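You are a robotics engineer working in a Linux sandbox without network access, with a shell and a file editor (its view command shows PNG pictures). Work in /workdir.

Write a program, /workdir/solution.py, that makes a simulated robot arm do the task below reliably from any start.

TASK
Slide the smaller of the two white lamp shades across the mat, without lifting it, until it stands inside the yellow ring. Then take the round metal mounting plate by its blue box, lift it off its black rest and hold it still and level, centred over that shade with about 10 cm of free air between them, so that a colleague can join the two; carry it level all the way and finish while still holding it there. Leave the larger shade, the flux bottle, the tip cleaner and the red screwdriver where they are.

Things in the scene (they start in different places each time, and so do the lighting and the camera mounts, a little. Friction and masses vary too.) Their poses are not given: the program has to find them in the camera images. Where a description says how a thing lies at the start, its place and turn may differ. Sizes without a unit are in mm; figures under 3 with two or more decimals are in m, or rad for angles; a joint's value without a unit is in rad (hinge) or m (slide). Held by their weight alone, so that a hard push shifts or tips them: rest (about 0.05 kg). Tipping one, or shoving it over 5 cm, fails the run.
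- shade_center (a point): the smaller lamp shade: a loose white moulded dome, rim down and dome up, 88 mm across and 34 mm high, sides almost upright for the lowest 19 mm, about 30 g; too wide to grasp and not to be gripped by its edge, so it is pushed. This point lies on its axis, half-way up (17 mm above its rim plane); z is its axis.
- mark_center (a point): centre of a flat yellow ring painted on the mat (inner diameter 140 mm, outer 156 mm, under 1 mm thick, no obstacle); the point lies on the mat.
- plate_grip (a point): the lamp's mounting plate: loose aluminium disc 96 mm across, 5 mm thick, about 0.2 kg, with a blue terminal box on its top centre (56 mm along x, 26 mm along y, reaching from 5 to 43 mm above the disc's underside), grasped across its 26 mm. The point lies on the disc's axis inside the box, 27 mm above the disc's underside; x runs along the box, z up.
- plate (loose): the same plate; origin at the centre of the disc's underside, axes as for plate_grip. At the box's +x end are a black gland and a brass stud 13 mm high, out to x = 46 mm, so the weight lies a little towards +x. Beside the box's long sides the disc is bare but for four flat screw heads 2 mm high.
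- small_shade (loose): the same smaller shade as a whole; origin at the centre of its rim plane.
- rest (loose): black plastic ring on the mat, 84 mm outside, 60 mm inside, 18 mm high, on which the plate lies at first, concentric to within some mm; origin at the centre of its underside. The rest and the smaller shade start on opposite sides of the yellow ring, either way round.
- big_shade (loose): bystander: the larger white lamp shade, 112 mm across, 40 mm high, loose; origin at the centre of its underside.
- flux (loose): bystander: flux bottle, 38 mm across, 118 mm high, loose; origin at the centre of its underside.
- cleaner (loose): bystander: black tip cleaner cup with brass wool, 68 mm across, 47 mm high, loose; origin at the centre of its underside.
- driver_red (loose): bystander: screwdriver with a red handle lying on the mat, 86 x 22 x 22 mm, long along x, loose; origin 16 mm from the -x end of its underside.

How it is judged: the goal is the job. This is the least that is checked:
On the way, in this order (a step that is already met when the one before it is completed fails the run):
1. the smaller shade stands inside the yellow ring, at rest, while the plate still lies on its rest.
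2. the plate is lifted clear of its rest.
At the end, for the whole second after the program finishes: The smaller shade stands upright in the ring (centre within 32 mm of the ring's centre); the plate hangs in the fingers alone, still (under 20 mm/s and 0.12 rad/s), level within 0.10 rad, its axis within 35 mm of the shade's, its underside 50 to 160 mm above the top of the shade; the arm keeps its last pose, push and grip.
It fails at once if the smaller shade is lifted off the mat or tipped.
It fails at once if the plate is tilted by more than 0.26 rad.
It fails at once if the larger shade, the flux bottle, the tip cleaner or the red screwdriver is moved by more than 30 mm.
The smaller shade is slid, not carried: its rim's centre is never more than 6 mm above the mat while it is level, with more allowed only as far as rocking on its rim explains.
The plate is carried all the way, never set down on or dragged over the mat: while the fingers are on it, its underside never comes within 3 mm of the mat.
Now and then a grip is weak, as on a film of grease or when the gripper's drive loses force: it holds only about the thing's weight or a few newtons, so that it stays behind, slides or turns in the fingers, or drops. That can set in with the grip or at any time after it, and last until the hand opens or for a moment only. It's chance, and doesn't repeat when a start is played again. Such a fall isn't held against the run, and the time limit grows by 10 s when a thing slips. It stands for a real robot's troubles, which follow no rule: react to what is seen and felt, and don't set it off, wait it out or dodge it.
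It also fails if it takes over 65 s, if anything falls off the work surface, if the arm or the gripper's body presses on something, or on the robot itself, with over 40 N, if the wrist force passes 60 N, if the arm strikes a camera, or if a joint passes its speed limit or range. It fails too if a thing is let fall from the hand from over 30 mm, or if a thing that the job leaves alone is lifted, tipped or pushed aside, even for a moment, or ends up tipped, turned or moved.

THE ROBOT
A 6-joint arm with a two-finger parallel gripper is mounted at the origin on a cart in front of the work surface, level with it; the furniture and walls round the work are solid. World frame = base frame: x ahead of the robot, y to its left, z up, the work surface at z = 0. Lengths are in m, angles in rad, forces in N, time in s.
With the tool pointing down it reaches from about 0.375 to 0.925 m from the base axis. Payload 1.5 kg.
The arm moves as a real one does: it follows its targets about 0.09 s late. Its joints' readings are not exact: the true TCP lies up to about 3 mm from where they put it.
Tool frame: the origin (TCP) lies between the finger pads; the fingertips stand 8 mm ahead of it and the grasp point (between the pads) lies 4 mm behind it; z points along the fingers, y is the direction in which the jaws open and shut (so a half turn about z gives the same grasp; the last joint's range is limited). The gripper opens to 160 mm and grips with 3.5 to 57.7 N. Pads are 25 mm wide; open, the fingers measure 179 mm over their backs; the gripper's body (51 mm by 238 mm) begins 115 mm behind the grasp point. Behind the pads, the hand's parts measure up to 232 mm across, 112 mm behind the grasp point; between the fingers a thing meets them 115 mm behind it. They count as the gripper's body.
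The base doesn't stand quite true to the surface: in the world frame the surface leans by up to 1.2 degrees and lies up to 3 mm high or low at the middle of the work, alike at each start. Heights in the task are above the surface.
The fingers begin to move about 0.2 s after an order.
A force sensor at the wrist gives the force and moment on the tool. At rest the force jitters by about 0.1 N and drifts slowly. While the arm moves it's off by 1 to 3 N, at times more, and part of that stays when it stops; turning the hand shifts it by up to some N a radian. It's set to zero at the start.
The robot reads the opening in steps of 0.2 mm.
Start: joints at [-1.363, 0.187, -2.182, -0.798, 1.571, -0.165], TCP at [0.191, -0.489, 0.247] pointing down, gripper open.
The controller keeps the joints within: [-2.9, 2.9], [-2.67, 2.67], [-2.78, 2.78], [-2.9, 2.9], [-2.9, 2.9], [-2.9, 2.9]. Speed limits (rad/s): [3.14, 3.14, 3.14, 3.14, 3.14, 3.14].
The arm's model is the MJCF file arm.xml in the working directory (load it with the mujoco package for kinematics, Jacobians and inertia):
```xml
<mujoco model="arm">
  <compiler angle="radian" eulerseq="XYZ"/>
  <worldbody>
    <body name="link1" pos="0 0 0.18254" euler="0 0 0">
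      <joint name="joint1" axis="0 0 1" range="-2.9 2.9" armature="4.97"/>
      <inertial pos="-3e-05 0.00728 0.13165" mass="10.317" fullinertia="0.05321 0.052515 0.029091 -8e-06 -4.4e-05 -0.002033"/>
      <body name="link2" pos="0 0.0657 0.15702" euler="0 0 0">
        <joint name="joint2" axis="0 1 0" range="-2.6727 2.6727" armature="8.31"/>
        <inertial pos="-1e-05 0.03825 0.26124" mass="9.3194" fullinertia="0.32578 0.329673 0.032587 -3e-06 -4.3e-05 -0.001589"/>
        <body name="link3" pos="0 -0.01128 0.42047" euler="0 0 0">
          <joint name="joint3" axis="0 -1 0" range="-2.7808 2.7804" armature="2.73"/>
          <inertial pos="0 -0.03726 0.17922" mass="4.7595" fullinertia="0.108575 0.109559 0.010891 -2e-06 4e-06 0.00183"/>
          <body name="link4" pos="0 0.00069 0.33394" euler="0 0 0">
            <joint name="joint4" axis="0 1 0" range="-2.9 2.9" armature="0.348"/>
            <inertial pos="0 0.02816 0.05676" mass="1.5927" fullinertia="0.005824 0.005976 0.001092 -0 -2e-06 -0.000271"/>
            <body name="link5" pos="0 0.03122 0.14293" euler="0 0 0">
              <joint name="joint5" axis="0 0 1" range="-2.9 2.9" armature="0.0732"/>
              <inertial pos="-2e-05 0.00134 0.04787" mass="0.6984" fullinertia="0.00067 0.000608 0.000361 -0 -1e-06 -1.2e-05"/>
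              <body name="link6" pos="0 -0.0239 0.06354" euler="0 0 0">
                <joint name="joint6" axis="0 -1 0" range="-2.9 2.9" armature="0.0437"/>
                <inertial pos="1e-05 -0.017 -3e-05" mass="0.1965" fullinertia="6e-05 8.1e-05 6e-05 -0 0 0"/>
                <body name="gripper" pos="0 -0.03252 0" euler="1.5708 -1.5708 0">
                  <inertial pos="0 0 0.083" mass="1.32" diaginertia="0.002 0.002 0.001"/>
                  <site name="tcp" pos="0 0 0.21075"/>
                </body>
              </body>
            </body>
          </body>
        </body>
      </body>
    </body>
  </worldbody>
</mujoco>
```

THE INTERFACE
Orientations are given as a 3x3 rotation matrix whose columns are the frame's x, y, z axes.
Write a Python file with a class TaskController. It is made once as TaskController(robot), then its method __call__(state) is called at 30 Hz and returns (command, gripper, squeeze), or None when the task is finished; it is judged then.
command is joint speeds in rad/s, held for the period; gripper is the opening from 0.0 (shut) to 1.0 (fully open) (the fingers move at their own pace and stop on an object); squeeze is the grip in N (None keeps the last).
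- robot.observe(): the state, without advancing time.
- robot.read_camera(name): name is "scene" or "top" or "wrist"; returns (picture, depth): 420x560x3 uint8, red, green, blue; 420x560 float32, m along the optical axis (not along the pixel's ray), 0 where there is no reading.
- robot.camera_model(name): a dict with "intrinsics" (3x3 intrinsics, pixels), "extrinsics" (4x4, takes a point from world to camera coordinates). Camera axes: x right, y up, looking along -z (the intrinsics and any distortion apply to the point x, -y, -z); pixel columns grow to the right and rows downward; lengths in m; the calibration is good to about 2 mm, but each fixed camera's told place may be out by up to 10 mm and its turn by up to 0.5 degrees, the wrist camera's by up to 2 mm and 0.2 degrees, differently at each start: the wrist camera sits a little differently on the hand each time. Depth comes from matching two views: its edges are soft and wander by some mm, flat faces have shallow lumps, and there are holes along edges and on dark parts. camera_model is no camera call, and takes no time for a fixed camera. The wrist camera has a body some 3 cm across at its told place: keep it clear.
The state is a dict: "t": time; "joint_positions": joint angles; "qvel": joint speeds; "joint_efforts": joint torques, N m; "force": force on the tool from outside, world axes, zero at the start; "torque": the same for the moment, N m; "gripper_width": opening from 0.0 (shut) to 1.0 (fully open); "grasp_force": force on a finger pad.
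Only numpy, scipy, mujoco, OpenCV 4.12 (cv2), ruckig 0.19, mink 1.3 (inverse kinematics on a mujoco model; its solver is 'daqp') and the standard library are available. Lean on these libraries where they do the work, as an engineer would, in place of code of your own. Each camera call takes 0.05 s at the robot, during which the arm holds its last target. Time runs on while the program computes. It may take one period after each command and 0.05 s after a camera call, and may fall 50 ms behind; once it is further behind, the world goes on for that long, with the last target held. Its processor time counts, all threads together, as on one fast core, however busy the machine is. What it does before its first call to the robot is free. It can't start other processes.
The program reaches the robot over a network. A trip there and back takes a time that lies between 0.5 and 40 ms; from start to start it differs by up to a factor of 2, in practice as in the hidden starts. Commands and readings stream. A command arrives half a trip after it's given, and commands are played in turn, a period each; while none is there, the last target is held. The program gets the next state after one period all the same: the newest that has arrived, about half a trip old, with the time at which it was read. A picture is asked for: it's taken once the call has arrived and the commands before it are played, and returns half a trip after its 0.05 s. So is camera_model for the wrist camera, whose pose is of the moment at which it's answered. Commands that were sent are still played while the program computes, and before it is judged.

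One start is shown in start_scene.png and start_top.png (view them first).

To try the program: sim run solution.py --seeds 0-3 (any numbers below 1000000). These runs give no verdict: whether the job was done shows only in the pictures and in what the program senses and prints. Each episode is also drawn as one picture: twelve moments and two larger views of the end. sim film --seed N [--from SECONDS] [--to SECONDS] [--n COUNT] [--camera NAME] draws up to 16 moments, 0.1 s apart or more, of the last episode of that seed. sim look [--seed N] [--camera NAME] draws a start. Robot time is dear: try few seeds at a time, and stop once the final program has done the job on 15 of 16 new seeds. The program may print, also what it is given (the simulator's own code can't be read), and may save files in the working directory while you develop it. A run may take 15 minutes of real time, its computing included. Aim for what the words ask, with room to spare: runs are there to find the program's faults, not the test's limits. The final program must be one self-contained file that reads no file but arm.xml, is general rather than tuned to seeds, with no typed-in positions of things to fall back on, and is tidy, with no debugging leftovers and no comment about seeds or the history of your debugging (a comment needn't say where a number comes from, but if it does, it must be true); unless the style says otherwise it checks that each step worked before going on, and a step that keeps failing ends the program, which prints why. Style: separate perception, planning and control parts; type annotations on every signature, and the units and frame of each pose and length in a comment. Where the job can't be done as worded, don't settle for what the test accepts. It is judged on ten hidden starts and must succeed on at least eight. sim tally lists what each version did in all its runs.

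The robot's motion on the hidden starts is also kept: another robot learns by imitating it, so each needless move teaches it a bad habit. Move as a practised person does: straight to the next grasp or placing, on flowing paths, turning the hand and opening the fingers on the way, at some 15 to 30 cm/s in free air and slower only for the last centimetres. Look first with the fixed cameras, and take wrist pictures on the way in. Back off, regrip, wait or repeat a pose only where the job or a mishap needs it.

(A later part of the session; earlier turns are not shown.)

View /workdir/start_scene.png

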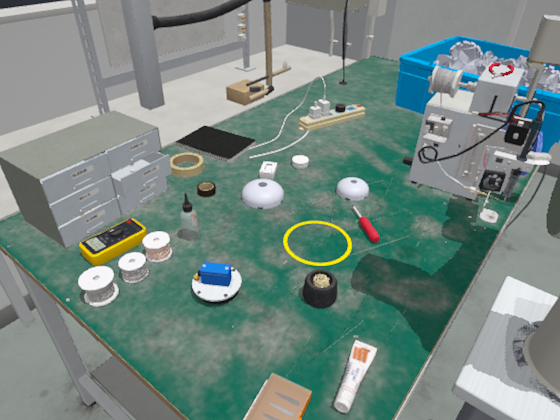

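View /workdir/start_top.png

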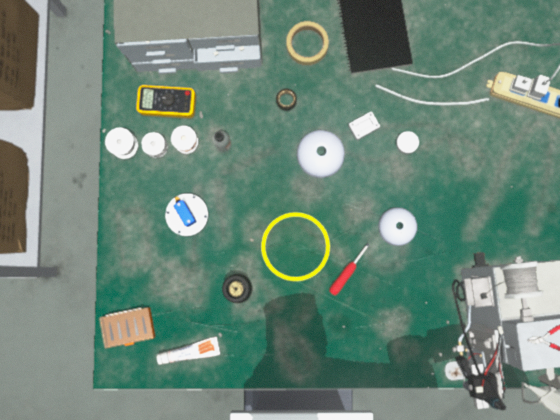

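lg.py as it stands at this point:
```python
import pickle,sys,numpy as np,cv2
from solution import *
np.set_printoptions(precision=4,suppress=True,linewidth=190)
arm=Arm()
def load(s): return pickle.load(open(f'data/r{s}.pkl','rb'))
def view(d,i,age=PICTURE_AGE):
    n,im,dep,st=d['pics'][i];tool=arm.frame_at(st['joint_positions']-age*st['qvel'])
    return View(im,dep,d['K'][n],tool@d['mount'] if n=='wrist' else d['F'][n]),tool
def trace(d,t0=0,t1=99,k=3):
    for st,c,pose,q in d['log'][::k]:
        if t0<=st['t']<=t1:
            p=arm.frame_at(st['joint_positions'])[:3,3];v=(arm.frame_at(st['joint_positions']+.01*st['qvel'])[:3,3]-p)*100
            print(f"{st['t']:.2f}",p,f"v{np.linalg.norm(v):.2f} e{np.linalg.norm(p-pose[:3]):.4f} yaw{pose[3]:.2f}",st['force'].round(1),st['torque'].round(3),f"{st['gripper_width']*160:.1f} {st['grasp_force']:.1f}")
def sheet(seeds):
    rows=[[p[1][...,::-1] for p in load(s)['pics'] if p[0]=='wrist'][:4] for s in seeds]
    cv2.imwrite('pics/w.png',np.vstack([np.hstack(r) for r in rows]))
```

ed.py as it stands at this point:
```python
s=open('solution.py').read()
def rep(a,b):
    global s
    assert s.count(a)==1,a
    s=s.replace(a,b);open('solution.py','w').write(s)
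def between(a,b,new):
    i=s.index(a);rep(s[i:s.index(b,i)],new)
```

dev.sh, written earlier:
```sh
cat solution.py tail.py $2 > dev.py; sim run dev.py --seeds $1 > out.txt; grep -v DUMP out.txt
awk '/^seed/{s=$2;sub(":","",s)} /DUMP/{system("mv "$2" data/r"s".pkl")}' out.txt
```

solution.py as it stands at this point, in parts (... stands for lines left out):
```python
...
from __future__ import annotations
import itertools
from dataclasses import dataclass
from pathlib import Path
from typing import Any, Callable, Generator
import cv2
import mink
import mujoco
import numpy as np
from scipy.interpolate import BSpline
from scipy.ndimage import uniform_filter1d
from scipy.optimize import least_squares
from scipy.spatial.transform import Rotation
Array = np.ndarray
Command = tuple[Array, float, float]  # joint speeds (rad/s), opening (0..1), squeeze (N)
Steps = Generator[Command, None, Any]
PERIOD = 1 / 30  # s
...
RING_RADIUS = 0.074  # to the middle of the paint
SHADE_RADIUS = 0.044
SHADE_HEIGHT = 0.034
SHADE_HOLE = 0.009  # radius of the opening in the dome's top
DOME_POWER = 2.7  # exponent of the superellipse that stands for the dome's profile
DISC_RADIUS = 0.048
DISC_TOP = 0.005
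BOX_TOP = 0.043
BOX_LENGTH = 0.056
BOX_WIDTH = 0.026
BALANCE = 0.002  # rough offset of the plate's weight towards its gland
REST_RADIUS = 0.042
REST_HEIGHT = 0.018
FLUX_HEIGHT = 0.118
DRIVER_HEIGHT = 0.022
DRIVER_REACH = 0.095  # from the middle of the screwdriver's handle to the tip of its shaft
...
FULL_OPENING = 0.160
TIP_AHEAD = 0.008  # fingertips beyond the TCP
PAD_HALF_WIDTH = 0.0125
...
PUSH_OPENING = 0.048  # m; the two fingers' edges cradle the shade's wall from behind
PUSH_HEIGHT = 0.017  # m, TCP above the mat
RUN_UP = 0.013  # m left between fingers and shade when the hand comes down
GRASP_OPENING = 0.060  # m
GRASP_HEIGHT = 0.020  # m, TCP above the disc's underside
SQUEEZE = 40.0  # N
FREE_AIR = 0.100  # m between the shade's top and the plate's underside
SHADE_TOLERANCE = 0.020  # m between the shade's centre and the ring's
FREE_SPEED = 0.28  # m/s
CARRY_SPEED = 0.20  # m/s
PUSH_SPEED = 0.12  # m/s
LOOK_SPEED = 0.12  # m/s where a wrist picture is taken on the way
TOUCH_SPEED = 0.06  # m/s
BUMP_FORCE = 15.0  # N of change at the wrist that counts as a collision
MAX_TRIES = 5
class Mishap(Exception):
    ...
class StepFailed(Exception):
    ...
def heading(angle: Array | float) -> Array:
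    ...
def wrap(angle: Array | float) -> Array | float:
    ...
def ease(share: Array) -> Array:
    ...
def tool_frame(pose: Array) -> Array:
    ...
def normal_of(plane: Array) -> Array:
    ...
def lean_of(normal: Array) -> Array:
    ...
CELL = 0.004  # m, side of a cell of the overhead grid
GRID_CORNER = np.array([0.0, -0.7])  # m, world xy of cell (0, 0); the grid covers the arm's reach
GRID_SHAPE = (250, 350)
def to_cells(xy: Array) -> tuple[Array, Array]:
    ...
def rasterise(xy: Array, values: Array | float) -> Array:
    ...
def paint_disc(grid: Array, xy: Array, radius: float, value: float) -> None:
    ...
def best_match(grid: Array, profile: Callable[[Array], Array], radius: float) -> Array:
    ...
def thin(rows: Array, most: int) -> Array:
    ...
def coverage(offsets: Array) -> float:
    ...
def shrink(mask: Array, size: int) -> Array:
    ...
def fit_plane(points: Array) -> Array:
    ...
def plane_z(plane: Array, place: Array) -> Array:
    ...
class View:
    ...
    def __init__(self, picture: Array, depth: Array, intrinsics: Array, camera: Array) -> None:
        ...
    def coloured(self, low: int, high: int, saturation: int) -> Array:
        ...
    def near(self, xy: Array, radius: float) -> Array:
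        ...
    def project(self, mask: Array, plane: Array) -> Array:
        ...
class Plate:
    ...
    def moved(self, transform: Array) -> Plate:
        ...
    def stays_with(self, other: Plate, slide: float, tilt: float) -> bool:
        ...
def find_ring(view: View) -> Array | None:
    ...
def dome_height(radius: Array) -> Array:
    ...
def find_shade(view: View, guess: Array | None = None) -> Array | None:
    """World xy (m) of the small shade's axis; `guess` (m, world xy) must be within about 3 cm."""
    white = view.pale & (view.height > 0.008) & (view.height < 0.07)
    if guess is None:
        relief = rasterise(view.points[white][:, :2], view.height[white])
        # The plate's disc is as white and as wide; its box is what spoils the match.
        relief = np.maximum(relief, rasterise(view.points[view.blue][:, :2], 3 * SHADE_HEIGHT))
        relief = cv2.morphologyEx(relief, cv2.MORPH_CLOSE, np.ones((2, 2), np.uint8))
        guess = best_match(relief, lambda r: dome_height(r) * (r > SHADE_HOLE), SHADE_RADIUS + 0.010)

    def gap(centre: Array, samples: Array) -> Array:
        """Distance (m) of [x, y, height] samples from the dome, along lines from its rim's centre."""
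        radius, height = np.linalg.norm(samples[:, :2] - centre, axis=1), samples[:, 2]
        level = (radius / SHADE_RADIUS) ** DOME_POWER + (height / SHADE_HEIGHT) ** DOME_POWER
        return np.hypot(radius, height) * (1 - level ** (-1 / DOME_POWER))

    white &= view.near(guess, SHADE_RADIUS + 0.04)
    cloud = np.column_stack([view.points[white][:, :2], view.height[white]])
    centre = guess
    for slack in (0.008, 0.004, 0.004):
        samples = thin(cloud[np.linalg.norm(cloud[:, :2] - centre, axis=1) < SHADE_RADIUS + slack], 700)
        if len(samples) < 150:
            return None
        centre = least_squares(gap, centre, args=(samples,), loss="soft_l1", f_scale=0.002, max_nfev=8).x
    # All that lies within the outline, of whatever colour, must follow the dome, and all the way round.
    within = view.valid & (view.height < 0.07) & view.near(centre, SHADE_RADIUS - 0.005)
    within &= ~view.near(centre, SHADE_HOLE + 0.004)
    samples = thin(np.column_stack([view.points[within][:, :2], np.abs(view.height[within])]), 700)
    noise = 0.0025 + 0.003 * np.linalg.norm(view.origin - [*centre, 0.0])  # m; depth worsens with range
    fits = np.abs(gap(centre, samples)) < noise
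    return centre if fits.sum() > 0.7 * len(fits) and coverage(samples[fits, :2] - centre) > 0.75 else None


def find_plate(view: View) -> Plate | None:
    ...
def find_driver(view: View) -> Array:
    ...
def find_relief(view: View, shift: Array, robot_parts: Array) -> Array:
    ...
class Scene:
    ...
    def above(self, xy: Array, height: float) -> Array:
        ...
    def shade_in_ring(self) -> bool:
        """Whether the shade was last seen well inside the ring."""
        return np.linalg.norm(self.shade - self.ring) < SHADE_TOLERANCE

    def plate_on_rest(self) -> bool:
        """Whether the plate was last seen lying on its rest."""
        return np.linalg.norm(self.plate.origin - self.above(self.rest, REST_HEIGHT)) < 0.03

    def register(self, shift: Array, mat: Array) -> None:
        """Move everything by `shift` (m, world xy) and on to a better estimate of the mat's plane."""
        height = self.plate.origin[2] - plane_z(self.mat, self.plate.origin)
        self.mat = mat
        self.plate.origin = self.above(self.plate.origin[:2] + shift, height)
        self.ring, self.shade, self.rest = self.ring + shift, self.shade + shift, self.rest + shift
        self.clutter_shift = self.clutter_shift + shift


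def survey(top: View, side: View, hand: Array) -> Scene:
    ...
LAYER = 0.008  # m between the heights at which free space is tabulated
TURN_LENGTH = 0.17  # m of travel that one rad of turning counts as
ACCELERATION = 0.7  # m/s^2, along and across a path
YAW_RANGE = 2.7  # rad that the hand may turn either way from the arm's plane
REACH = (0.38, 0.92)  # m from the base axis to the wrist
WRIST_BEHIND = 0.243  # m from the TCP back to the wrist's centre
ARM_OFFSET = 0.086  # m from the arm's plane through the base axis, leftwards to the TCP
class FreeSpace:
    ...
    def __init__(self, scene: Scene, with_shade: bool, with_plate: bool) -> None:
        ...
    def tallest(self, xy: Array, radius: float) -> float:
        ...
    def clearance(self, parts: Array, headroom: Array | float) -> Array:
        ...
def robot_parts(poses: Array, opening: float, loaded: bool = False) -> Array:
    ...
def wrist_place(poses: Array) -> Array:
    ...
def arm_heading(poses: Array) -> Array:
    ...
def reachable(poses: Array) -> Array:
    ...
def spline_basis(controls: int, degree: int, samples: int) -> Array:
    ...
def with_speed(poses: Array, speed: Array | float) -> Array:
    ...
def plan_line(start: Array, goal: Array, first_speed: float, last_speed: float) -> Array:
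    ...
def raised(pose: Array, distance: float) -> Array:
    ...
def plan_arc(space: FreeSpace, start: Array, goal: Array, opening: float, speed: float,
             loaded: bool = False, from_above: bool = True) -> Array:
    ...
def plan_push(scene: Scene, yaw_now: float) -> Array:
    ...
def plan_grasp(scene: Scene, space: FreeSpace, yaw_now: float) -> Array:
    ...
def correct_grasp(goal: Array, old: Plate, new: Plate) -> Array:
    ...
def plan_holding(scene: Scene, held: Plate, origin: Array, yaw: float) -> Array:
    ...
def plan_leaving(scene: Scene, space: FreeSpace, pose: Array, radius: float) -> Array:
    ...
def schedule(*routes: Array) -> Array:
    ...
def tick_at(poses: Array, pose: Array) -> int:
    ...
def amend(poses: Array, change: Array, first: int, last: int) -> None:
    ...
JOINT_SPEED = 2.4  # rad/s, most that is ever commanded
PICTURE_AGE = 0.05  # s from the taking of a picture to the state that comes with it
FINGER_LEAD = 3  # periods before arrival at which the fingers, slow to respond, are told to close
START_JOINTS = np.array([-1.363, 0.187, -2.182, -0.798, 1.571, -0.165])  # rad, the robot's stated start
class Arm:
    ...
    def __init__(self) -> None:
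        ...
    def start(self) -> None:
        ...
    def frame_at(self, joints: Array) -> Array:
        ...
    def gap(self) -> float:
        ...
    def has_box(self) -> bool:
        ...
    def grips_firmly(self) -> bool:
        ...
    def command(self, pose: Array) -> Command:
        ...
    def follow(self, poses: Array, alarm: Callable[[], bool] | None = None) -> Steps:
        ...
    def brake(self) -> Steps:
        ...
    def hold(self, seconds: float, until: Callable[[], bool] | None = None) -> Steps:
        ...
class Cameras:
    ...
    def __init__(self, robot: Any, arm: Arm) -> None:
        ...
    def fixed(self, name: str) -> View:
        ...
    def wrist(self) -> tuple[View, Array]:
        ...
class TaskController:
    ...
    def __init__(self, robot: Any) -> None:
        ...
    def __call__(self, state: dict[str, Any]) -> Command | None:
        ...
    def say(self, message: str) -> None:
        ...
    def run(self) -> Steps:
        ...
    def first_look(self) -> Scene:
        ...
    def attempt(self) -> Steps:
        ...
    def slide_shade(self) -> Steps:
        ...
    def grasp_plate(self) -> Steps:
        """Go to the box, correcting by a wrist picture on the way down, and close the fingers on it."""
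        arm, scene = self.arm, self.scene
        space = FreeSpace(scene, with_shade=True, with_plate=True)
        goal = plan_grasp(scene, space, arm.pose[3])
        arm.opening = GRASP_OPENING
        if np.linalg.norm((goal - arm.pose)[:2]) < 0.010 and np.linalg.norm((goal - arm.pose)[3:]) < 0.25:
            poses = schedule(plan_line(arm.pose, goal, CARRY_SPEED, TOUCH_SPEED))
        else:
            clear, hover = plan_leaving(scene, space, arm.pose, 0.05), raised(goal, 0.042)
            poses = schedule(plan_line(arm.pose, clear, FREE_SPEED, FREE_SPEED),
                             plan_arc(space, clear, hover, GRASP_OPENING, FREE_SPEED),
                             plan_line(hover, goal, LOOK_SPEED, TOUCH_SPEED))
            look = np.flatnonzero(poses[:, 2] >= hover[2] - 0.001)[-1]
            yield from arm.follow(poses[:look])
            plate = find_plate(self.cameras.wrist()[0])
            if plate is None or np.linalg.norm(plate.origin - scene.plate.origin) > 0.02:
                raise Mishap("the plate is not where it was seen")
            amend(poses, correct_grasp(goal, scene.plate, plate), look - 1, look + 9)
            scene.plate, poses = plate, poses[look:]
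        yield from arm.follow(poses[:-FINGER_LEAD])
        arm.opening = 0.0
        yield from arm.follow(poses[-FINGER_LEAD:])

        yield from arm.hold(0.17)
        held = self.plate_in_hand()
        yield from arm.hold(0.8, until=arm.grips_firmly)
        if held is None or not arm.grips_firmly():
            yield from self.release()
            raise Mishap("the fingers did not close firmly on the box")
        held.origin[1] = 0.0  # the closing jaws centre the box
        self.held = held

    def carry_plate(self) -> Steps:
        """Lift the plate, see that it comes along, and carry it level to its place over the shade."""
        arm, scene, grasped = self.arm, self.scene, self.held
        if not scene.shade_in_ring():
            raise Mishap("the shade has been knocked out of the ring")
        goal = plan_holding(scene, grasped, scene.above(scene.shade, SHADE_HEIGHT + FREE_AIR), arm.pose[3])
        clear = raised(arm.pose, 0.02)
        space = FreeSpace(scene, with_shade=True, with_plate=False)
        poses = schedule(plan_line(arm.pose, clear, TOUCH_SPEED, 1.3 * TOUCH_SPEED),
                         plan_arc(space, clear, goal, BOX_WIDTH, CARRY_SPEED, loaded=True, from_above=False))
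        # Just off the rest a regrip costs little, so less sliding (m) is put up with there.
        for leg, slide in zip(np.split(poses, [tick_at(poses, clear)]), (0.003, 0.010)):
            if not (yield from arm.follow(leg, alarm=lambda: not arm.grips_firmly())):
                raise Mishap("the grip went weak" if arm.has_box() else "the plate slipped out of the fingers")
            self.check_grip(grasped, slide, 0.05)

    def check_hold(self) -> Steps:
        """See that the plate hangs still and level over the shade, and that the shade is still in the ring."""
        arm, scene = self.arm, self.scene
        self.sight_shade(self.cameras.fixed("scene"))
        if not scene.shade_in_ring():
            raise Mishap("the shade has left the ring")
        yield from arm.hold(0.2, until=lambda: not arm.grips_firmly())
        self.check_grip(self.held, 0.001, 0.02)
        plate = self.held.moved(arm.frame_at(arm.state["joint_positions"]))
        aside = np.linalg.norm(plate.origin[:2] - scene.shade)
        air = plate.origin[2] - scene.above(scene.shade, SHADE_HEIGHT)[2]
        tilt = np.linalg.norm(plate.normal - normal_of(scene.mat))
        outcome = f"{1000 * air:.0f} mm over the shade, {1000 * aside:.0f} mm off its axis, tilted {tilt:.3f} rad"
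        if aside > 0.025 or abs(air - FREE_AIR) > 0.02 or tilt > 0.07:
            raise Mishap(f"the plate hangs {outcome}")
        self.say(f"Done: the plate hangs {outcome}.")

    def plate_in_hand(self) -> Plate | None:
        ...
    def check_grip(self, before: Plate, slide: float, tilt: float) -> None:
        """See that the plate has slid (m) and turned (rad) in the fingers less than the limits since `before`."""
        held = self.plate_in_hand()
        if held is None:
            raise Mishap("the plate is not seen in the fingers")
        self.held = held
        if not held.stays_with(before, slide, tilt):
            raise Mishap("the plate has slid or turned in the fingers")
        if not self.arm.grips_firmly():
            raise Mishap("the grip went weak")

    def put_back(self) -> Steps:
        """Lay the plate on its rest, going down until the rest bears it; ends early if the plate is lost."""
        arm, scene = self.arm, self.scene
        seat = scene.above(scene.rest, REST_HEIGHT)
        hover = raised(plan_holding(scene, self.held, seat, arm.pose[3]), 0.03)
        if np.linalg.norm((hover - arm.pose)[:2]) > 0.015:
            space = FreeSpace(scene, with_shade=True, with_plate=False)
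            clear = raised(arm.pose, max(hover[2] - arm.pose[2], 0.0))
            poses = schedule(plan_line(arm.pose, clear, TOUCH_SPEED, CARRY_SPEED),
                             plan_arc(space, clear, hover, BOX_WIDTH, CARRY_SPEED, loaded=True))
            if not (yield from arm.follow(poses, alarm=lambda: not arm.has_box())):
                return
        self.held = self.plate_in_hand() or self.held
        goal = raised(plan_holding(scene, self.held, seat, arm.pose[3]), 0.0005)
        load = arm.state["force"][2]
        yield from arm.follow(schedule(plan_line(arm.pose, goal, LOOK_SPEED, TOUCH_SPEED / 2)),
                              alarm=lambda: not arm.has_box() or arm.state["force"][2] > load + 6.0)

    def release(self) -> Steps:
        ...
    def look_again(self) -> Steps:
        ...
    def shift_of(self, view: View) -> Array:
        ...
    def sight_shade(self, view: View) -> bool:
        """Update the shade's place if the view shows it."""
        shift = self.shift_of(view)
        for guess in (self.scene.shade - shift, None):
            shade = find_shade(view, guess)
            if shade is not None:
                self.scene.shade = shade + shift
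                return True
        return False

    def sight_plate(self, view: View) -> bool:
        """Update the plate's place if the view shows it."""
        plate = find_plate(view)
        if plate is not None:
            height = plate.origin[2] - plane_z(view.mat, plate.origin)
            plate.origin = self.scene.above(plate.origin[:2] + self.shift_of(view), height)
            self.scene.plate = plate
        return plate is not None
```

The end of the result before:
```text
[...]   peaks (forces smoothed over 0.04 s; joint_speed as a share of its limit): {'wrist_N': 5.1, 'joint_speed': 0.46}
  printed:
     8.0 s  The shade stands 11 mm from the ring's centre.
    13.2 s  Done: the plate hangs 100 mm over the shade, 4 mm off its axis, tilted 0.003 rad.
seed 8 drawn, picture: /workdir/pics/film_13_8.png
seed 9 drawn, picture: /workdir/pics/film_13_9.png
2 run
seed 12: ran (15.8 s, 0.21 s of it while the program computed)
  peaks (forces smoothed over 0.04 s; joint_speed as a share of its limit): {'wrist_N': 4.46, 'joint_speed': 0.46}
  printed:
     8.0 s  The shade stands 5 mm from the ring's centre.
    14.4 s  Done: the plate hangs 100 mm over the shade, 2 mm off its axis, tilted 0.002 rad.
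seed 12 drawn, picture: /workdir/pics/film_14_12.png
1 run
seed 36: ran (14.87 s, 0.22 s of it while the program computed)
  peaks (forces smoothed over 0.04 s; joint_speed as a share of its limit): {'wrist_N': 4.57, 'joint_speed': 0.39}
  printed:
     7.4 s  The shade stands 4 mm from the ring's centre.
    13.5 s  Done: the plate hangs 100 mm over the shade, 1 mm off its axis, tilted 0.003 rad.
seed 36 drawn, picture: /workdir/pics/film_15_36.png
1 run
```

```bash
cd /workdir; sed 's/^    return centre if fits.sum/    print(round(fits.mean(),2),round(1000*np.percentile(samples[:,2],75),1),end=" | ")\n&/' solution.py > dbg.py
cat >> lg.py <<'E'
def diffs(seeds):
    rows=[]
    for s in seeds:
        p=[x[1] for x in load(s)['pics'] if x[0]=='scene'];a,b=p[0][120:360,100:480,::-1],p[-1][120:360,100:480,::-1]
        rows.append(np.vstack([a,b,cv2.convertScaleAbs(cv2.absdiff(a,b),alpha=3)]))
    cv2.imwrite('pics/d.png',cv2.resize(np.hstack(rows),None,fx=1.25,fy=1.25))
E
python - <<'E'
from lg import *
import dbg
for s in (5,6,7,8,9,12,36):
    d=load(s)
    for i,p in enumerate(d['pics']):
        if i in(0,1,2,3,len(d['pics'])-1):
            v=view(d,i)[0];print(p[0][0],end=' ');dbg.find_shade(v)
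    print('BIG',end=' ')
    for i in (0,1):dbg.find_shade(view(d,i)[0],np.array([.745,-.04]))
    print()
diffs([8,9,12,36]);trace(load(12),3.5,k=4)
E
```

View /workdir/pics/d.png

View /workdir/pics/film_15_36.png

```text
t 0.95 32.4 | s 0.93 30.3 | w 0.92 31.7 | w 0.91 31.7 | s 0.3 24.1 | BIG 0.6 37.3 | 0.68 36.3 | 
t 0.97 30.6 | s 0.9 28.6 | w 0.93 31.7 | w 0.91 32.0 | s 0.33 38.0 | BIG 0.61 37.7 | 0.85 34.3 | 
t 0.96 30.6 | s 0.94 31.3 | w 1.0 31.4 | w 0.99 31.5 | s 0.96 31.0 | BIG 0.62 36.5 | 0.75 36.0 | 
t 0.97 31.3 | s 0.91 31.3 | w 0.91 32.2 | w 0.89 31.8 | s 0.52 40.1 | BIG 0.58 37.4 | 0.69 37.3 | 
t 0.95 30.6 | s 0.92 30.5 | w 0.98 32.1 | w 0.91 31.9 | s 0.29 24.3 | BIG 0.61 36.9 | 0.76 35.3 | 
t 0.9 29.0 | s 0.91 30.7 | w 1.0 31.7 | w 0.99 31.6 | s 0.32 24.5 | BIG 0.68 36.4 | 0.81 35.2 | 
t 0.92 31.5 | s 0.93 31.5 | w 1.0 31.6 | w 0.99 31.7 | s 0.38 36.3 | BIG 0.5 38.5 | 0.8 35.0 | 
3.52 [0.4871 0.0301 0.3022] v0.28 e0.0414 yaw-0.91 [-0.6  0.3  0.6] [ 0.028 -0.053  0.003] 48.1 0.0
3.66 [0.4801 0.0641 0.2892] v0.28 e0.0416 yaw-0.90 [ 0.1 -0.8  0.7] [ 0.032 -0.022 -0.007] 48.1 0.0
3.79 [0.4715 0.0975 0.2757] v0.28 e0.0418 yaw-0.88 [-1.9 -1.   0.1] [ 0.028 -0.03  -0.001] 48.1 0.0
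3.92 [0.4626 0.1304 0.2611] v0.28 e0.0420 yaw-0.86 [-0.5  1.5 -0.6] [ 0.021 -0.03   0.011] 48.1 0.0
4.06 [0.454  0.1628 0.2451] v0.28 e0.0422 yaw-0.85 [-0.8  1.9  0.7] [ 0.022 -0.017  0.004] 48.1 0.0
4.19 [0.4456 0.1943 0.2273] v0.28 e0.0423 yaw-0.84 [-1.   0.7 -0.2] [ 0.034 -0.024 -0.001] 48.1 0.0
4.33 [0.4376 0.2247 0.2073] v0.28 e0.0424 yaw-0.83 [-0.3  1.7 -0.8] [ 0.041 -0.017  0.007] 48.1 0.0
4.46 [0.4302 0.2532 0.1845] v0.28 e0.0425 yaw-0.82 [-0.8  0.9  1.1] [ 0.028 -0.015  0.018] 48.1 0.0
4.59 [0.4237 0.2787 0.158 ] v0.28 e0.0424 yaw-0.82 [-0.1  0.5  0.6] [ 0.062 -0.014  0.003] 48.1 0.0
4.72 [0.4186 0.2989 0.1271] v0.28 e0.0379 yaw-0.81 [-0.9 -0.3  0.1] [ 0.09  -0.023  0.003] 48.1 0.0
4.94 [0.4125 0.3102 0.0774] v0.16 e0.0087 yaw-0.81 [ 0.4  2.5 -3.7] [ 0.125 -0.077  0.002] 48.1 0.0
5.08 [0.4169 0.3132 0.0741] v0.09 e0.0207 yaw-0.81 [1.3 1.7 3.6] [ 0.208 -0.214  0.008] 48.1 0.0
5.21 [0.4142 0.3112 0.0577] v0.11 e0.0167 yaw-0.81 [-1.2  0.7 -0.8] [0.043 0.02  0.004] 48.1 0.0
5.34 [0.4136 0.3098 0.0448] v0.09 e0.0154 yaw-0.81 [-0.3 -0.1 -0.2] [ 0.006 -0.     0.006] 48.1 0.0
5.47 [0.4128 0.3086 0.0322] v0.09 e0.0119 yaw-0.81 [-1.9 -0.   0.2] [0.059 0.014 0.011] 48.1 0.0
5.61 [0.4152 0.304  0.0228] v0.07 e0.0092 yaw-0.82 [-0.7 -0.1 -1.7] [ 0.044  0.007 -0.004] 48.1 0.0
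5.74 [0.4213 0.298  0.0208] v0.06 e0.0069 yaw-0.85 [-0.5  0.  -1.1] [-0.024 -0.015  0.025] 48.1 0.0
5.88 [0.4274 0.2943 0.0213] v0.05 e0.0080 yaw-0.90 [-0.2 -0.1  0.3] [ 0.03  -0.004  0.013] 48.1 0.1
6.01 [0.4335 0.2897 0.0211] v0.07 e0.0110 yaw-0.95 [-0.7  0.2 -0.4] [0.037 0.005 0.016] 48.1 0.0
6.14 [0.4415 0.2833 0.0208] v0.09 e0.0128 yaw-1.01 [-1.3 -0.3  1. ] [0.046 0.002 0.012] 48.1 0.1
6.28 [0.4504 0.2752 0.0204] v0.09 e0.0129 yaw-1.07 [-1.3  0.5  0.3] [ 0.057 -0.014  0.007] 48.1 0.1
6.41 [0.459  0.2665 0.0201] v0.09 e0.0131 yaw-1.13 [ 0.  -0.  -0.5] [0.043 0.006 0.01 ] 48.1 0.1
6.54 [0.4669 0.257  0.0197] v0.09 e0.0136 yaw-1.19 [-1.   0.5 -0.2] [ 0.061 -0.012 -0.001] 48.1 0.1
6.67 [0.4744 0.2468 0.0195] v0.10 e0.0141 yaw-1.24 [-0.7  0.2  0.8] [ 0.053 -0.036  0.002] 48.1 0.1
6.81 [0.4813 0.2356 0.0193] v0.10 e0.0147 yaw-1.29 [-0.2  0.7  1.2] [ 0.06  -0.014  0.011] 48.1 0.1
6.94 [0.4877 0.2235 0.0192] v0.10 e0.0152 yaw-1.33 [0.1 1.1 0.4] [ 0.054 -0.022  0.003] 48.1 0.1
7.08 [0.4934 0.2106 0.019 ] v0.11 e0.0158 yaw-1.37 [0.4 0.5 0.4] [ 0.054 -0.028  0.004] 48.1 0.1
7.21 [0.4989 0.1969 0.019 ] v0.11 e0.0162 yaw-1.40 [-1.1  0.2  0.9] [ 0.06  -0.044 -0.001] 48.1 0.1
7.34 [0.503  0.1824 0.0189] v0.11 e0.0167 yaw-1.42 [ 0.3 -0.4  0.6] [ 0.063 -0.029  0.003] 48.1 0.1
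7.47 [0.5064 0.1672 0.0187] v0.12 e0.0170 yaw-1.44 [-0.2  0.7  1. ] [ 0.064 -0.032 -0.005] 48.1 0.1
7.61 [0.5093 0.1517 0.0187] v0.12 e0.0167 yaw-1.44 [-0.1  0.2  1.6] [ 0.058 -0.027  0.004] 48.1 0.1
7.74 [0.5117 0.1362 0.0186] v0.11 e0.0104 yaw-1.44 [-0.2 -0.2  0.6] [ 0.006 -0.03   0.004] 48.1 0.1
7.88 [0.513  0.1256 0.0185] v0.05 e0.0022 yaw-1.44 [ 0.3 -0.5 -0.1] [-0.007 -0.019 -0.002] 48.1 0.1
8.15 [0.5133 0.1232 0.0185] v0.00 e0.0026 yaw-1.44 [-0.5  0.1  0.2] [ 0.027 -0.04  -0.004] 48.1 0.1
8.28 [0.5125 0.1232 0.0195] v0.03 e0.0139 yaw-1.44 [-0.2 -0.6 -0.8] [ 0.005 -0.055 -0.   ] 48.1 0.0
8.42 [0.5116 0.1251 0.0297] v0.13 e0.0259 yaw-1.44 [-0.4  0.2 -0.8] [ 0.011 -0.026  0.002] 58.6 0.0
8.55 [0.5119 0.1271 0.0518] v0.20 e0.0333 yaw-1.40 [-0.9  1.2 -0.8] [ 0.056 -0.043 -0.001] 60.0 0.0
8.68 [0.5134 0.1211 0.0809] v0.25 e0.0357 yaw-1.32 [-1.7  1.9 -0.3] [0.115 0.011 0.005] 60.0 0.0
8.82 [0.5173 0.1007 0.1057] v0.24 e0.0365 yaw-1.22 [-0.4  1.9  1.7] [ 0.091  0.001 -0.004] 60.0 0.0
8.95 [0.522  0.0708 0.1173] v0.24 e0.0352 yaw-1.09 [-0.5 -1.7  0.5] [ 0.008 -0.022  0.011] 60.0 0.0
9.08 [0.526  0.0404 0.1193] v0.22 e0.0338 yaw-0.95 [1.  0.3 0.4] [ 0.002 -0.034  0.005] 60.0 0.0
9.22 [0.5304 0.0113 0.1191] v0.22 e0.0330 yaw-0.81 [-0.5 -0.1  0.2] [ 0.036 -0.046 -0.   ] 60.0 0.0
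9.35 [ 0.5347 -0.0168  0.1186] v0.21 e0.0328 yaw-0.67 [-0.9  0.3 -0.5] [ 0.021 -0.033  0.01 ] 60.0 0.0
9.48 [ 0.5392 -0.0447  0.1183] v0.21 e0.0330 yaw-0.53 [0.6 0.9 1. ] [ 0.022 -0.031  0.005] 60.0 0.0
9.62 [ 0.5436 -0.0726  0.1179] v0.21 e0.0338 yaw-0.39 [ 1.1 -0.1  0.4] [ 0.031 -0.028  0.007] 60.0 0.0
9.75 [ 0.5481 -0.1011  0.1176] v0.22 e0.0351 yaw-0.26 [0.9 0.1 0.3] [ 0.039 -0.033  0.014] 60.0 0.0
9.88 [ 0.5528 -0.1305  0.1172] v0.23 e0.0371 yaw-0.14 [-1.1 -0.4  0.3] [ 0.038 -0.013  0.008] 60.0 0.0
10.02 [ 0.558  -0.1617  0.1162] v0.24 e0.0388 yaw-0.06 [-1.1 -0.3  1.4] [ 0.035 -0.031  0.011] 60.0 0.0
10.15 [ 0.5637 -0.1944  0.112 ] v0.25 e0.0334 yaw-0.01 [-1.   0.2  1.2] [-0.009 -0.024  0.016] 60.0 0.0
10.28 [ 0.5677 -0.2214  0.1004] v0.19 e0.0232 yaw-0.00 [ 0.2 -1.7 -0.6] [-0.117 -0.042  0.013] 60.0 0.0
10.50 [ 0.5688 -0.2302  0.0807] v0.10 e0.0154 yaw-0.00 [-0.6  1.3  1.6] [ 0.135 -0.022  0.   ] 60.0 0.0
10.63 [ 0.5715 -0.2327  0.068 ] v0.13 e0.0134 yaw-0.01 [-0.8 -0.8 -0.8] [ 0.011  0.004 -0.004] 60.0 0.0
10.77 [ 0.5729 -0.2331  0.0553] v0.07 e0.0097 yaw-0.01 [-0.1 -0.9 -0.2] [ 0.005 -0.045  0.007] 60.0 0.0
10.90 [ 0.5735 -0.2334  0.046 ] v0.07 e0.0051 yaw-0.01 [-0.7  0.4 -0.6] [ 0.019 -0.038  0.01 ] 60.0 0.0
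11.03 [ 0.573  -0.233   0.0404] v0.02 e0.0006 yaw-0.01 [-0.2  0.1 -0.5] [ 0.029 -0.022  0.007] 60.0 0.0
11.17 [ 0.5739 -0.2335  0.0406] v0.01 e0.0005 yaw-0.01 [-0.2 -0.5 -0.1] [ 0.042 -0.027 -0.003] 57.6 0.0
11.38 [ 0.574  -0.2335  0.0407] v0.00 e0.0005 yaw-0.01 [-0.3  0.3 -0.6] [ 0.062 -0.051 -0.003] 25.9 39.9
11.52 [ 0.5738 -0.2335  0.0407] v0.01 e0.0054 yaw-0.01 [ 0.4 -0.1 -1.2] [ 0.055 -0.089  0.001] 25.9 39.9
11.65 [ 0.5733 -0.2332  0.0443] v0.06 e0.0108 yaw-0.01 [-0.  -0.  -2.4] [ 0.031 -0.036  0.005] 25.9 39.9
11.87 [ 0.5759 -0.2345  0.0606] v0.04 e0.0076 yaw-0.01 [ 0.6 -0.  -0.3] [-0.008 -0.101  0.003] 25.9 39.9
12.00 [ 0.5714 -0.2321  0.0636] v0.10 e0.0255 yaw-0.01 [-0.6 -0.5 -4.8] [ 0.057  0.074 -0.011] 25.9 39.9
12.13 [ 0.5728 -0.2308  0.0856] v0.20 e0.0294 yaw-0.01 [ 0.9 -0.2 -1.4] [-0.06  -0.069  0.   ] 25.9 39.9
12.27 [ 0.5725 -0.2228  0.1118] v0.21 e0.0288 yaw-0.01 [-0.5 -1.1  0. ] [-0.065 -0.049  0.014] 25.9 39.9
12.40 [ 0.5704 -0.2055  0.1321] v0.20 e0.0299 yaw-0.01 [-0.1 -1.  -1.1] [-0.046 -0.042  0.003] 25.9 39.9
12.53 [ 0.5663 -0.1808  0.1413] v0.21 e0.0305 yaw-0.01 [ 0.7  0.7 -0.5] [-0.016 -0.061  0.002] 25.9 39.9
12.67 [ 0.5601 -0.153   0.1416] v0.20 e0.0288 yaw-0.01 [ 0.1  0.4 -2.1] [ 0.052 -0.01   0.004] 25.9 39.9
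12.80 [ 0.5562 -0.1269  0.1439] v0.20 e0.0289 yaw-0.01 [-0.8 -0.2 -0.9] [ 0.027 -0.042  0.005] 25.9 39.9
12.93 [ 0.5523 -0.1008  0.1467] v0.20 e0.0290 yaw-0.01 [-0.6  0.4 -1.9] [ 0.014 -0.037  0.005] 25.9 39.9
13.07 [ 0.5479 -0.0746  0.1493] v0.20 e0.0290 yaw-0.01 [ 0.6 -0.1 -2.1] [ 0.034 -0.037  0.008] 25.9 39.9
13.20 [ 0.5438 -0.0484  0.152 ] v0.20 e0.0291 yaw-0.01 [ 0.2 -0.7 -1.5] [ 0.041 -0.025  0.002] 25.9 39.9
13.33 [ 0.5396 -0.0222  0.1541] v0.20 e0.0291 yaw-0.01 [ 0.6  0.6 -2.3] [ 0.029 -0.054  0.02 ] 25.9 39.9
13.47 [0.5353 0.0041 0.1556] v0.20 e0.0291 yaw-0.01 [-0.3 -0.5 -1.9] [ 0.035 -0.038  0.012] 25.9 39.9
13.60 [0.531  0.0304 0.1566] v0.20 e0.0275 yaw-0.01 [ 0.5 -0.  -2.7] [ 0.036 -0.029 -0.001] 25.9 39.9
13.73 [0.5268 0.0558 0.157 ] v0.17 e0.0167 yaw-0.01 [-0.6 -0.4 -1.4] [ 0.121 -0.015 -0.009] 25.9 39.9
13.87 [0.5242 0.0721 0.1572] v0.07 e0.0062 yaw-0.01 [-0.3  0.7 -0.8] [ 0.133 -0.004  0.005] 25.9 39.9
14.16 [0.5234 0.0783 0.1572] v0.00 e0.0006 yaw-0.01 [-0.1 -0.1 -1.5] [ 0.013 -0.042  0.01 ] 25.9 39.9
14.29 [0.5234 0.0783 0.1572] v0.00 e0.0007 yaw-0.01 [-0.  -0.3 -1.6] [ 0.015 -0.032  0.01 ] 25.9 39.9
```

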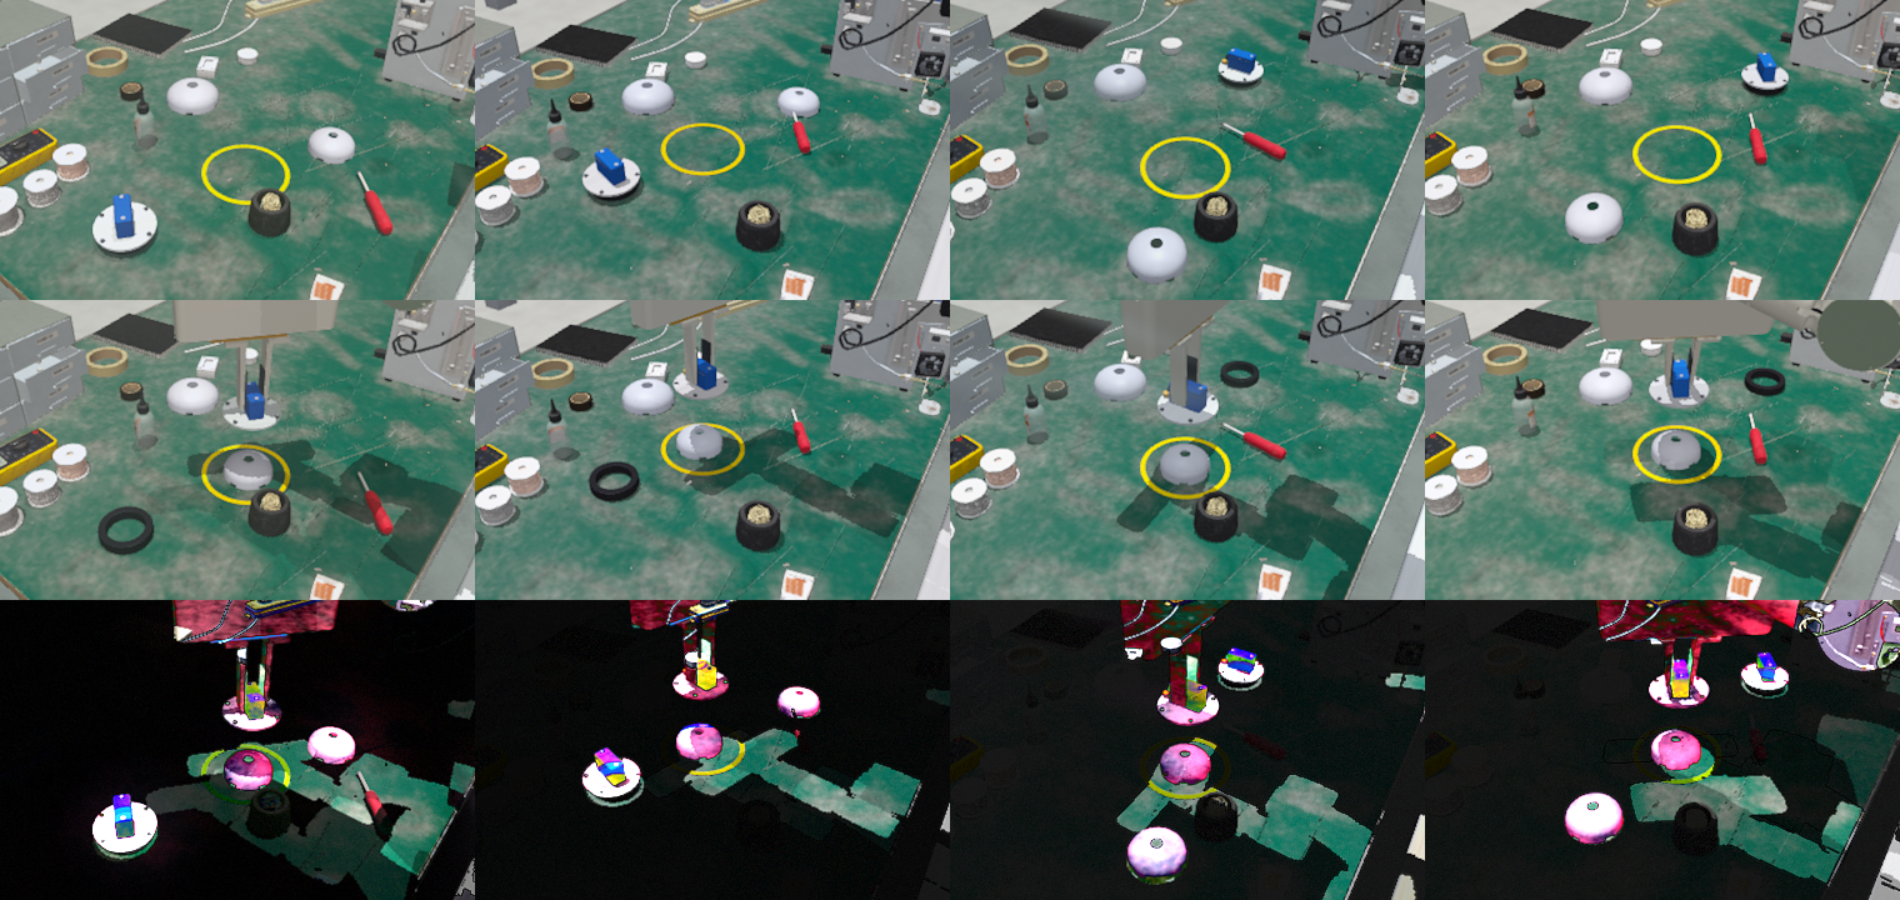

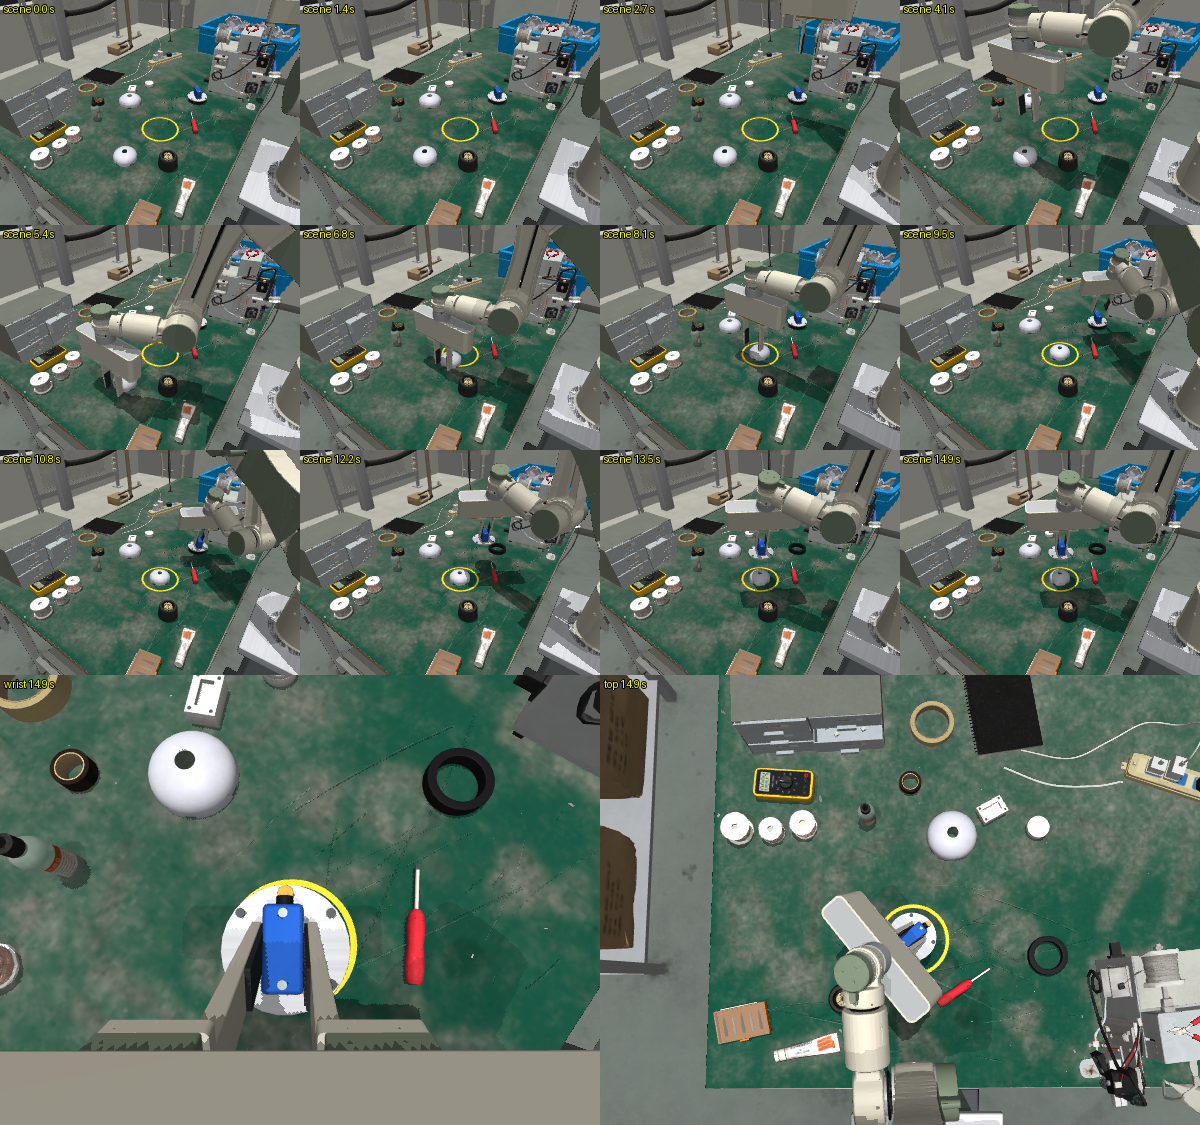

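```bash
cd /workdir; python - <<'E'
from ed import *
rep('''        relief = np.maximum(relief, rasterise(view.points[view.blue][:, :2], 3 * SHADE_HEIGHT))
''','''        box = view.points[view.blue & (view.height < 0.08)]
        relief = np.maximum(relief, rasterise(box[:, :2], 3 * SHADE_HEIGHT))
''')
between('''        """Update the shade's place''','    def sight_plate','''        """Update the shade's place if the view shows it, anywhere but where a bystander is known to stand."""
        scene, shift = self.scene, self.shift_of(view)
        for guess in (scene.shade - shift, None):
            shade = find_shade(view, guess)
            if shade is not None and not scene.taken(shade + shift):
                scene.shade = shade + shift
                return True
        return False

''')
rep('''    def register(self''','''    def taken(self, xy: Array) -> bool:
        """Whether the clutter covers most of the ground close round a world xy (m)."""
        around = xy - self.clutter_shift + 0.025 * heading(np.arange(8) * np.pi / 4)
        return np.median(self.clutter[to_cells(around)]) > 0

    def register(self''')
between("        # Just off the rest",'''        plate = self.held.moved(''','''        lift, poses = np.split(poses, [tick_at(poses, clear)])
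        smooth = yield from arm.follow(lift, alarm=lambda: not arm.grips_firmly())
        self.check_grip(grasped, 0.003, 0.05)  # strict, since just off the rest a regrip costs little
        for _ in range(MAX_TRIES):
            if not smooth:  # the grip faltered, but has been found firm and the plate in its place
                poses = schedule(plan_arc(space, arm.pose, goal, BOX_WIDTH, CARRY_SPEED, loaded=True, from_above=False))
            smooth = yield from arm.follow(poses, alarm=lambda: not arm.grips_firmly())
            self.check_grip(grasped, 0.010, 0.05)
            if smooth:
                return
        raise Mishap("the grip keeps faltering")

    def check_hold(self) -> Steps:
        """See that the plate hangs still and level over the shade, and that the shade is still in the ring."""
        arm, scene = self.arm, self.scene
        if not self.sight_shade(self.cameras.fixed("scene")):
            self.say("The shade cannot be made out under the plate; going by its last sighting.")
        if not scene.shade_in_ring():
            raise Mishap("the shade has left the ring")
        goal = plan_holding(scene, self.held, scene.above(scene.shade, SHADE_HEIGHT + FREE_AIR), arm.pose[3])
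        if np.linalg.norm((goal - arm.pose)[:3]) > 0.012:
            yield from arm.follow(schedule(plan_line(arm.pose, goal, TOUCH_SPEED, TOUCH_SPEED)))
        yield from arm.hold(0.2, until=lambda: not arm.grips_firmly())
        self.check_grip(self.held, 0.001, 0.02)
''')
rep('''        held = self.plate_in_hand()
        if held is None:
            raise Mishap("the plate is not seen in the fingers")
''','''        if not self.arm.has_box():
            raise Mishap("the plate slipped out of the fingers")
        held = self.plate_in_hand() or self.plate_in_hand()
        if held is None:
            raise Mishap("two pictures do not show the plate in the fingers")
''')
rep("plan_arc(space, clear, hover, BOX_WIDTH, CARRY_SPEED, loaded=True))","plan_arc(space, hover, clear, BOX_WIDTH, CARRY_SPEED, loaded=True, from_above=False)[::-1])")
rep("arm.hold(0.8, until","arm.hold(0.5, until")
E
cat > tA.py <<'E'
T={'on':0}
def tamper(s,st,c):
    if T['on']==0 and s.arm.has_box() and s.arm.pose[2]>.14: T['on']=1;print('INJECT',st['t'])
    if T['on']==1 and c[1]>0: T['on']=2
    return (c[0],c[1],8.0) if T['on']==1 else c
E
for k in B:0.11 C:0.05 D:0.004; do cat > t${k%:*}.py <<E
T={}
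def tamper(s,st,c):
    if not T and s.arm.has_box() and s.arm.pose[2]>.1 and np.linalg.norm(s.arm.pose[:2]-s.scene.shade)<${k#*:}: T['t']=st['t'];print('INJECT',st['t'])
    return (c[0],.2,c[2]) if T and st['t']<T['t']+.25 else c
E
done; sed -i 's/<0.11:/<0.19:/' tB.py; sed -i 's/<0.05:/<0.14:/' tC.py
python -c "
from lg import *
p=[x[1] for x in load(9)['pics'] if x[0]=='scene']
for a in (p[0],p[-1]):
  h=cv2.cvtColor(a,cv2.COLOR_RGB2HSV)[190:260,330:390];m=((h[...,0]<6)|(h[...,0]>170))&(h[...,1]>130);print(np.argwhere(m).mean(0),m.sum())
cv2.imwrite('pics/z.png',cv2.resize(np.hstack([a[185:255,325:395,::-1] for a in(p[0],p[-1])]),None,fx=8,fy=8))"
bash dev.sh 0 tA.py; bash dev.sh 4 tB.py; bash dev.sh 1 tC.py; bash dev.sh 3 tD.py
```

View /workdir/pics/z.png

```text
[39.734  31.0296] 203
[39.734  30.9852] 203
seed 0: ran (19.52 s, 0.38 s of it while the program computed)
  peaks (forces smoothed over 0.04 s; joint_speed as a share of its limit): {'wrist_N': 4.8, 'joint_speed': 0.27}
  printed:
     8.2 s  The shade stands 5 mm from the ring's centre.
    INJECT 12.225
    12.5 s  Mishap: the grip went weak.
    18.2 s  Done: the plate hangs 100 mm over the shade, 5 mm off its axis, tilted 0.003 rad.
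seed 0 drawn, picture: /workdir/pics/film_16_0.png
1 run
seed 4: ran (20.68 s, 0.44 s of it while the program computed)
  peaks (forces smoothed over 0.04 s; joint_speed as a share of its limit): {'wrist_N': 4.73, 'joint_speed': 0.27}
  printed:
     6.7 s  The shade stands 9 mm from the ring's centre.
    INJECT 11.0583
    11.5 s  Mishap: the plate slipped out of the fingers.
    14.5 s  Mishap: the plate has slid or turned in the fingers.
    19.4 s  Done: the plate hangs 100 mm over the shade, 6 mm off its axis, tilted 0.004 rad.
seed 4 drawn, picture: /workdir/pics/film_17_4.png
1 run
seed 1: ran (29.43 s, 0.59 s of it while the program computed)
  peaks (forces smoothed over 0.04 s; joint_speed as a share of its limit): {'wrist_N': 5.0, 'joint_speed': 0.32}
  printed:
     6.0 s  The shade stands 7 mm from the ring's centre.
    INJECT 10.725
    11.1 s  Mishap: the plate slipped out of the fingers.
    13.6 s  Mishap: the shade has been knocked out of the ring.
    22.1 s  The shade stands 9 mm from the ring's centre.
    28.1 s  Done: the plate hangs 100 mm over the shade, 2 mm off its axis, tilted 0.003 rad.
seed 1 drawn, picture: /workdir/pics/film_18_1.png
1 run
seed 3: ran (28.32 s, 0.54 s of it while the program computed)
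  peaks (forces smoothed over 0.04 s; joint_speed as a share of its limit): {'wrist_N': 5.15, 'joint_speed': 0.5}
  printed:
     7.2 s  The shade stands 6 mm from the ring's centre.
    INJECT 12.3833
    12.7 s  Mishap: the plate has slid or turned in the fingers.
    15.6 s  Mishap: the shade has been knocked out of the ring.
    22.0 s  The shade stands 5 mm from the ring's centre.
    26.9 s  Done: the plate hangs 101 mm over the shade, 4 mm off its axis, tilted 0.003 rad.
seed 3 drawn, picture: /workdir/pics/film_19_3.png
1 run
```

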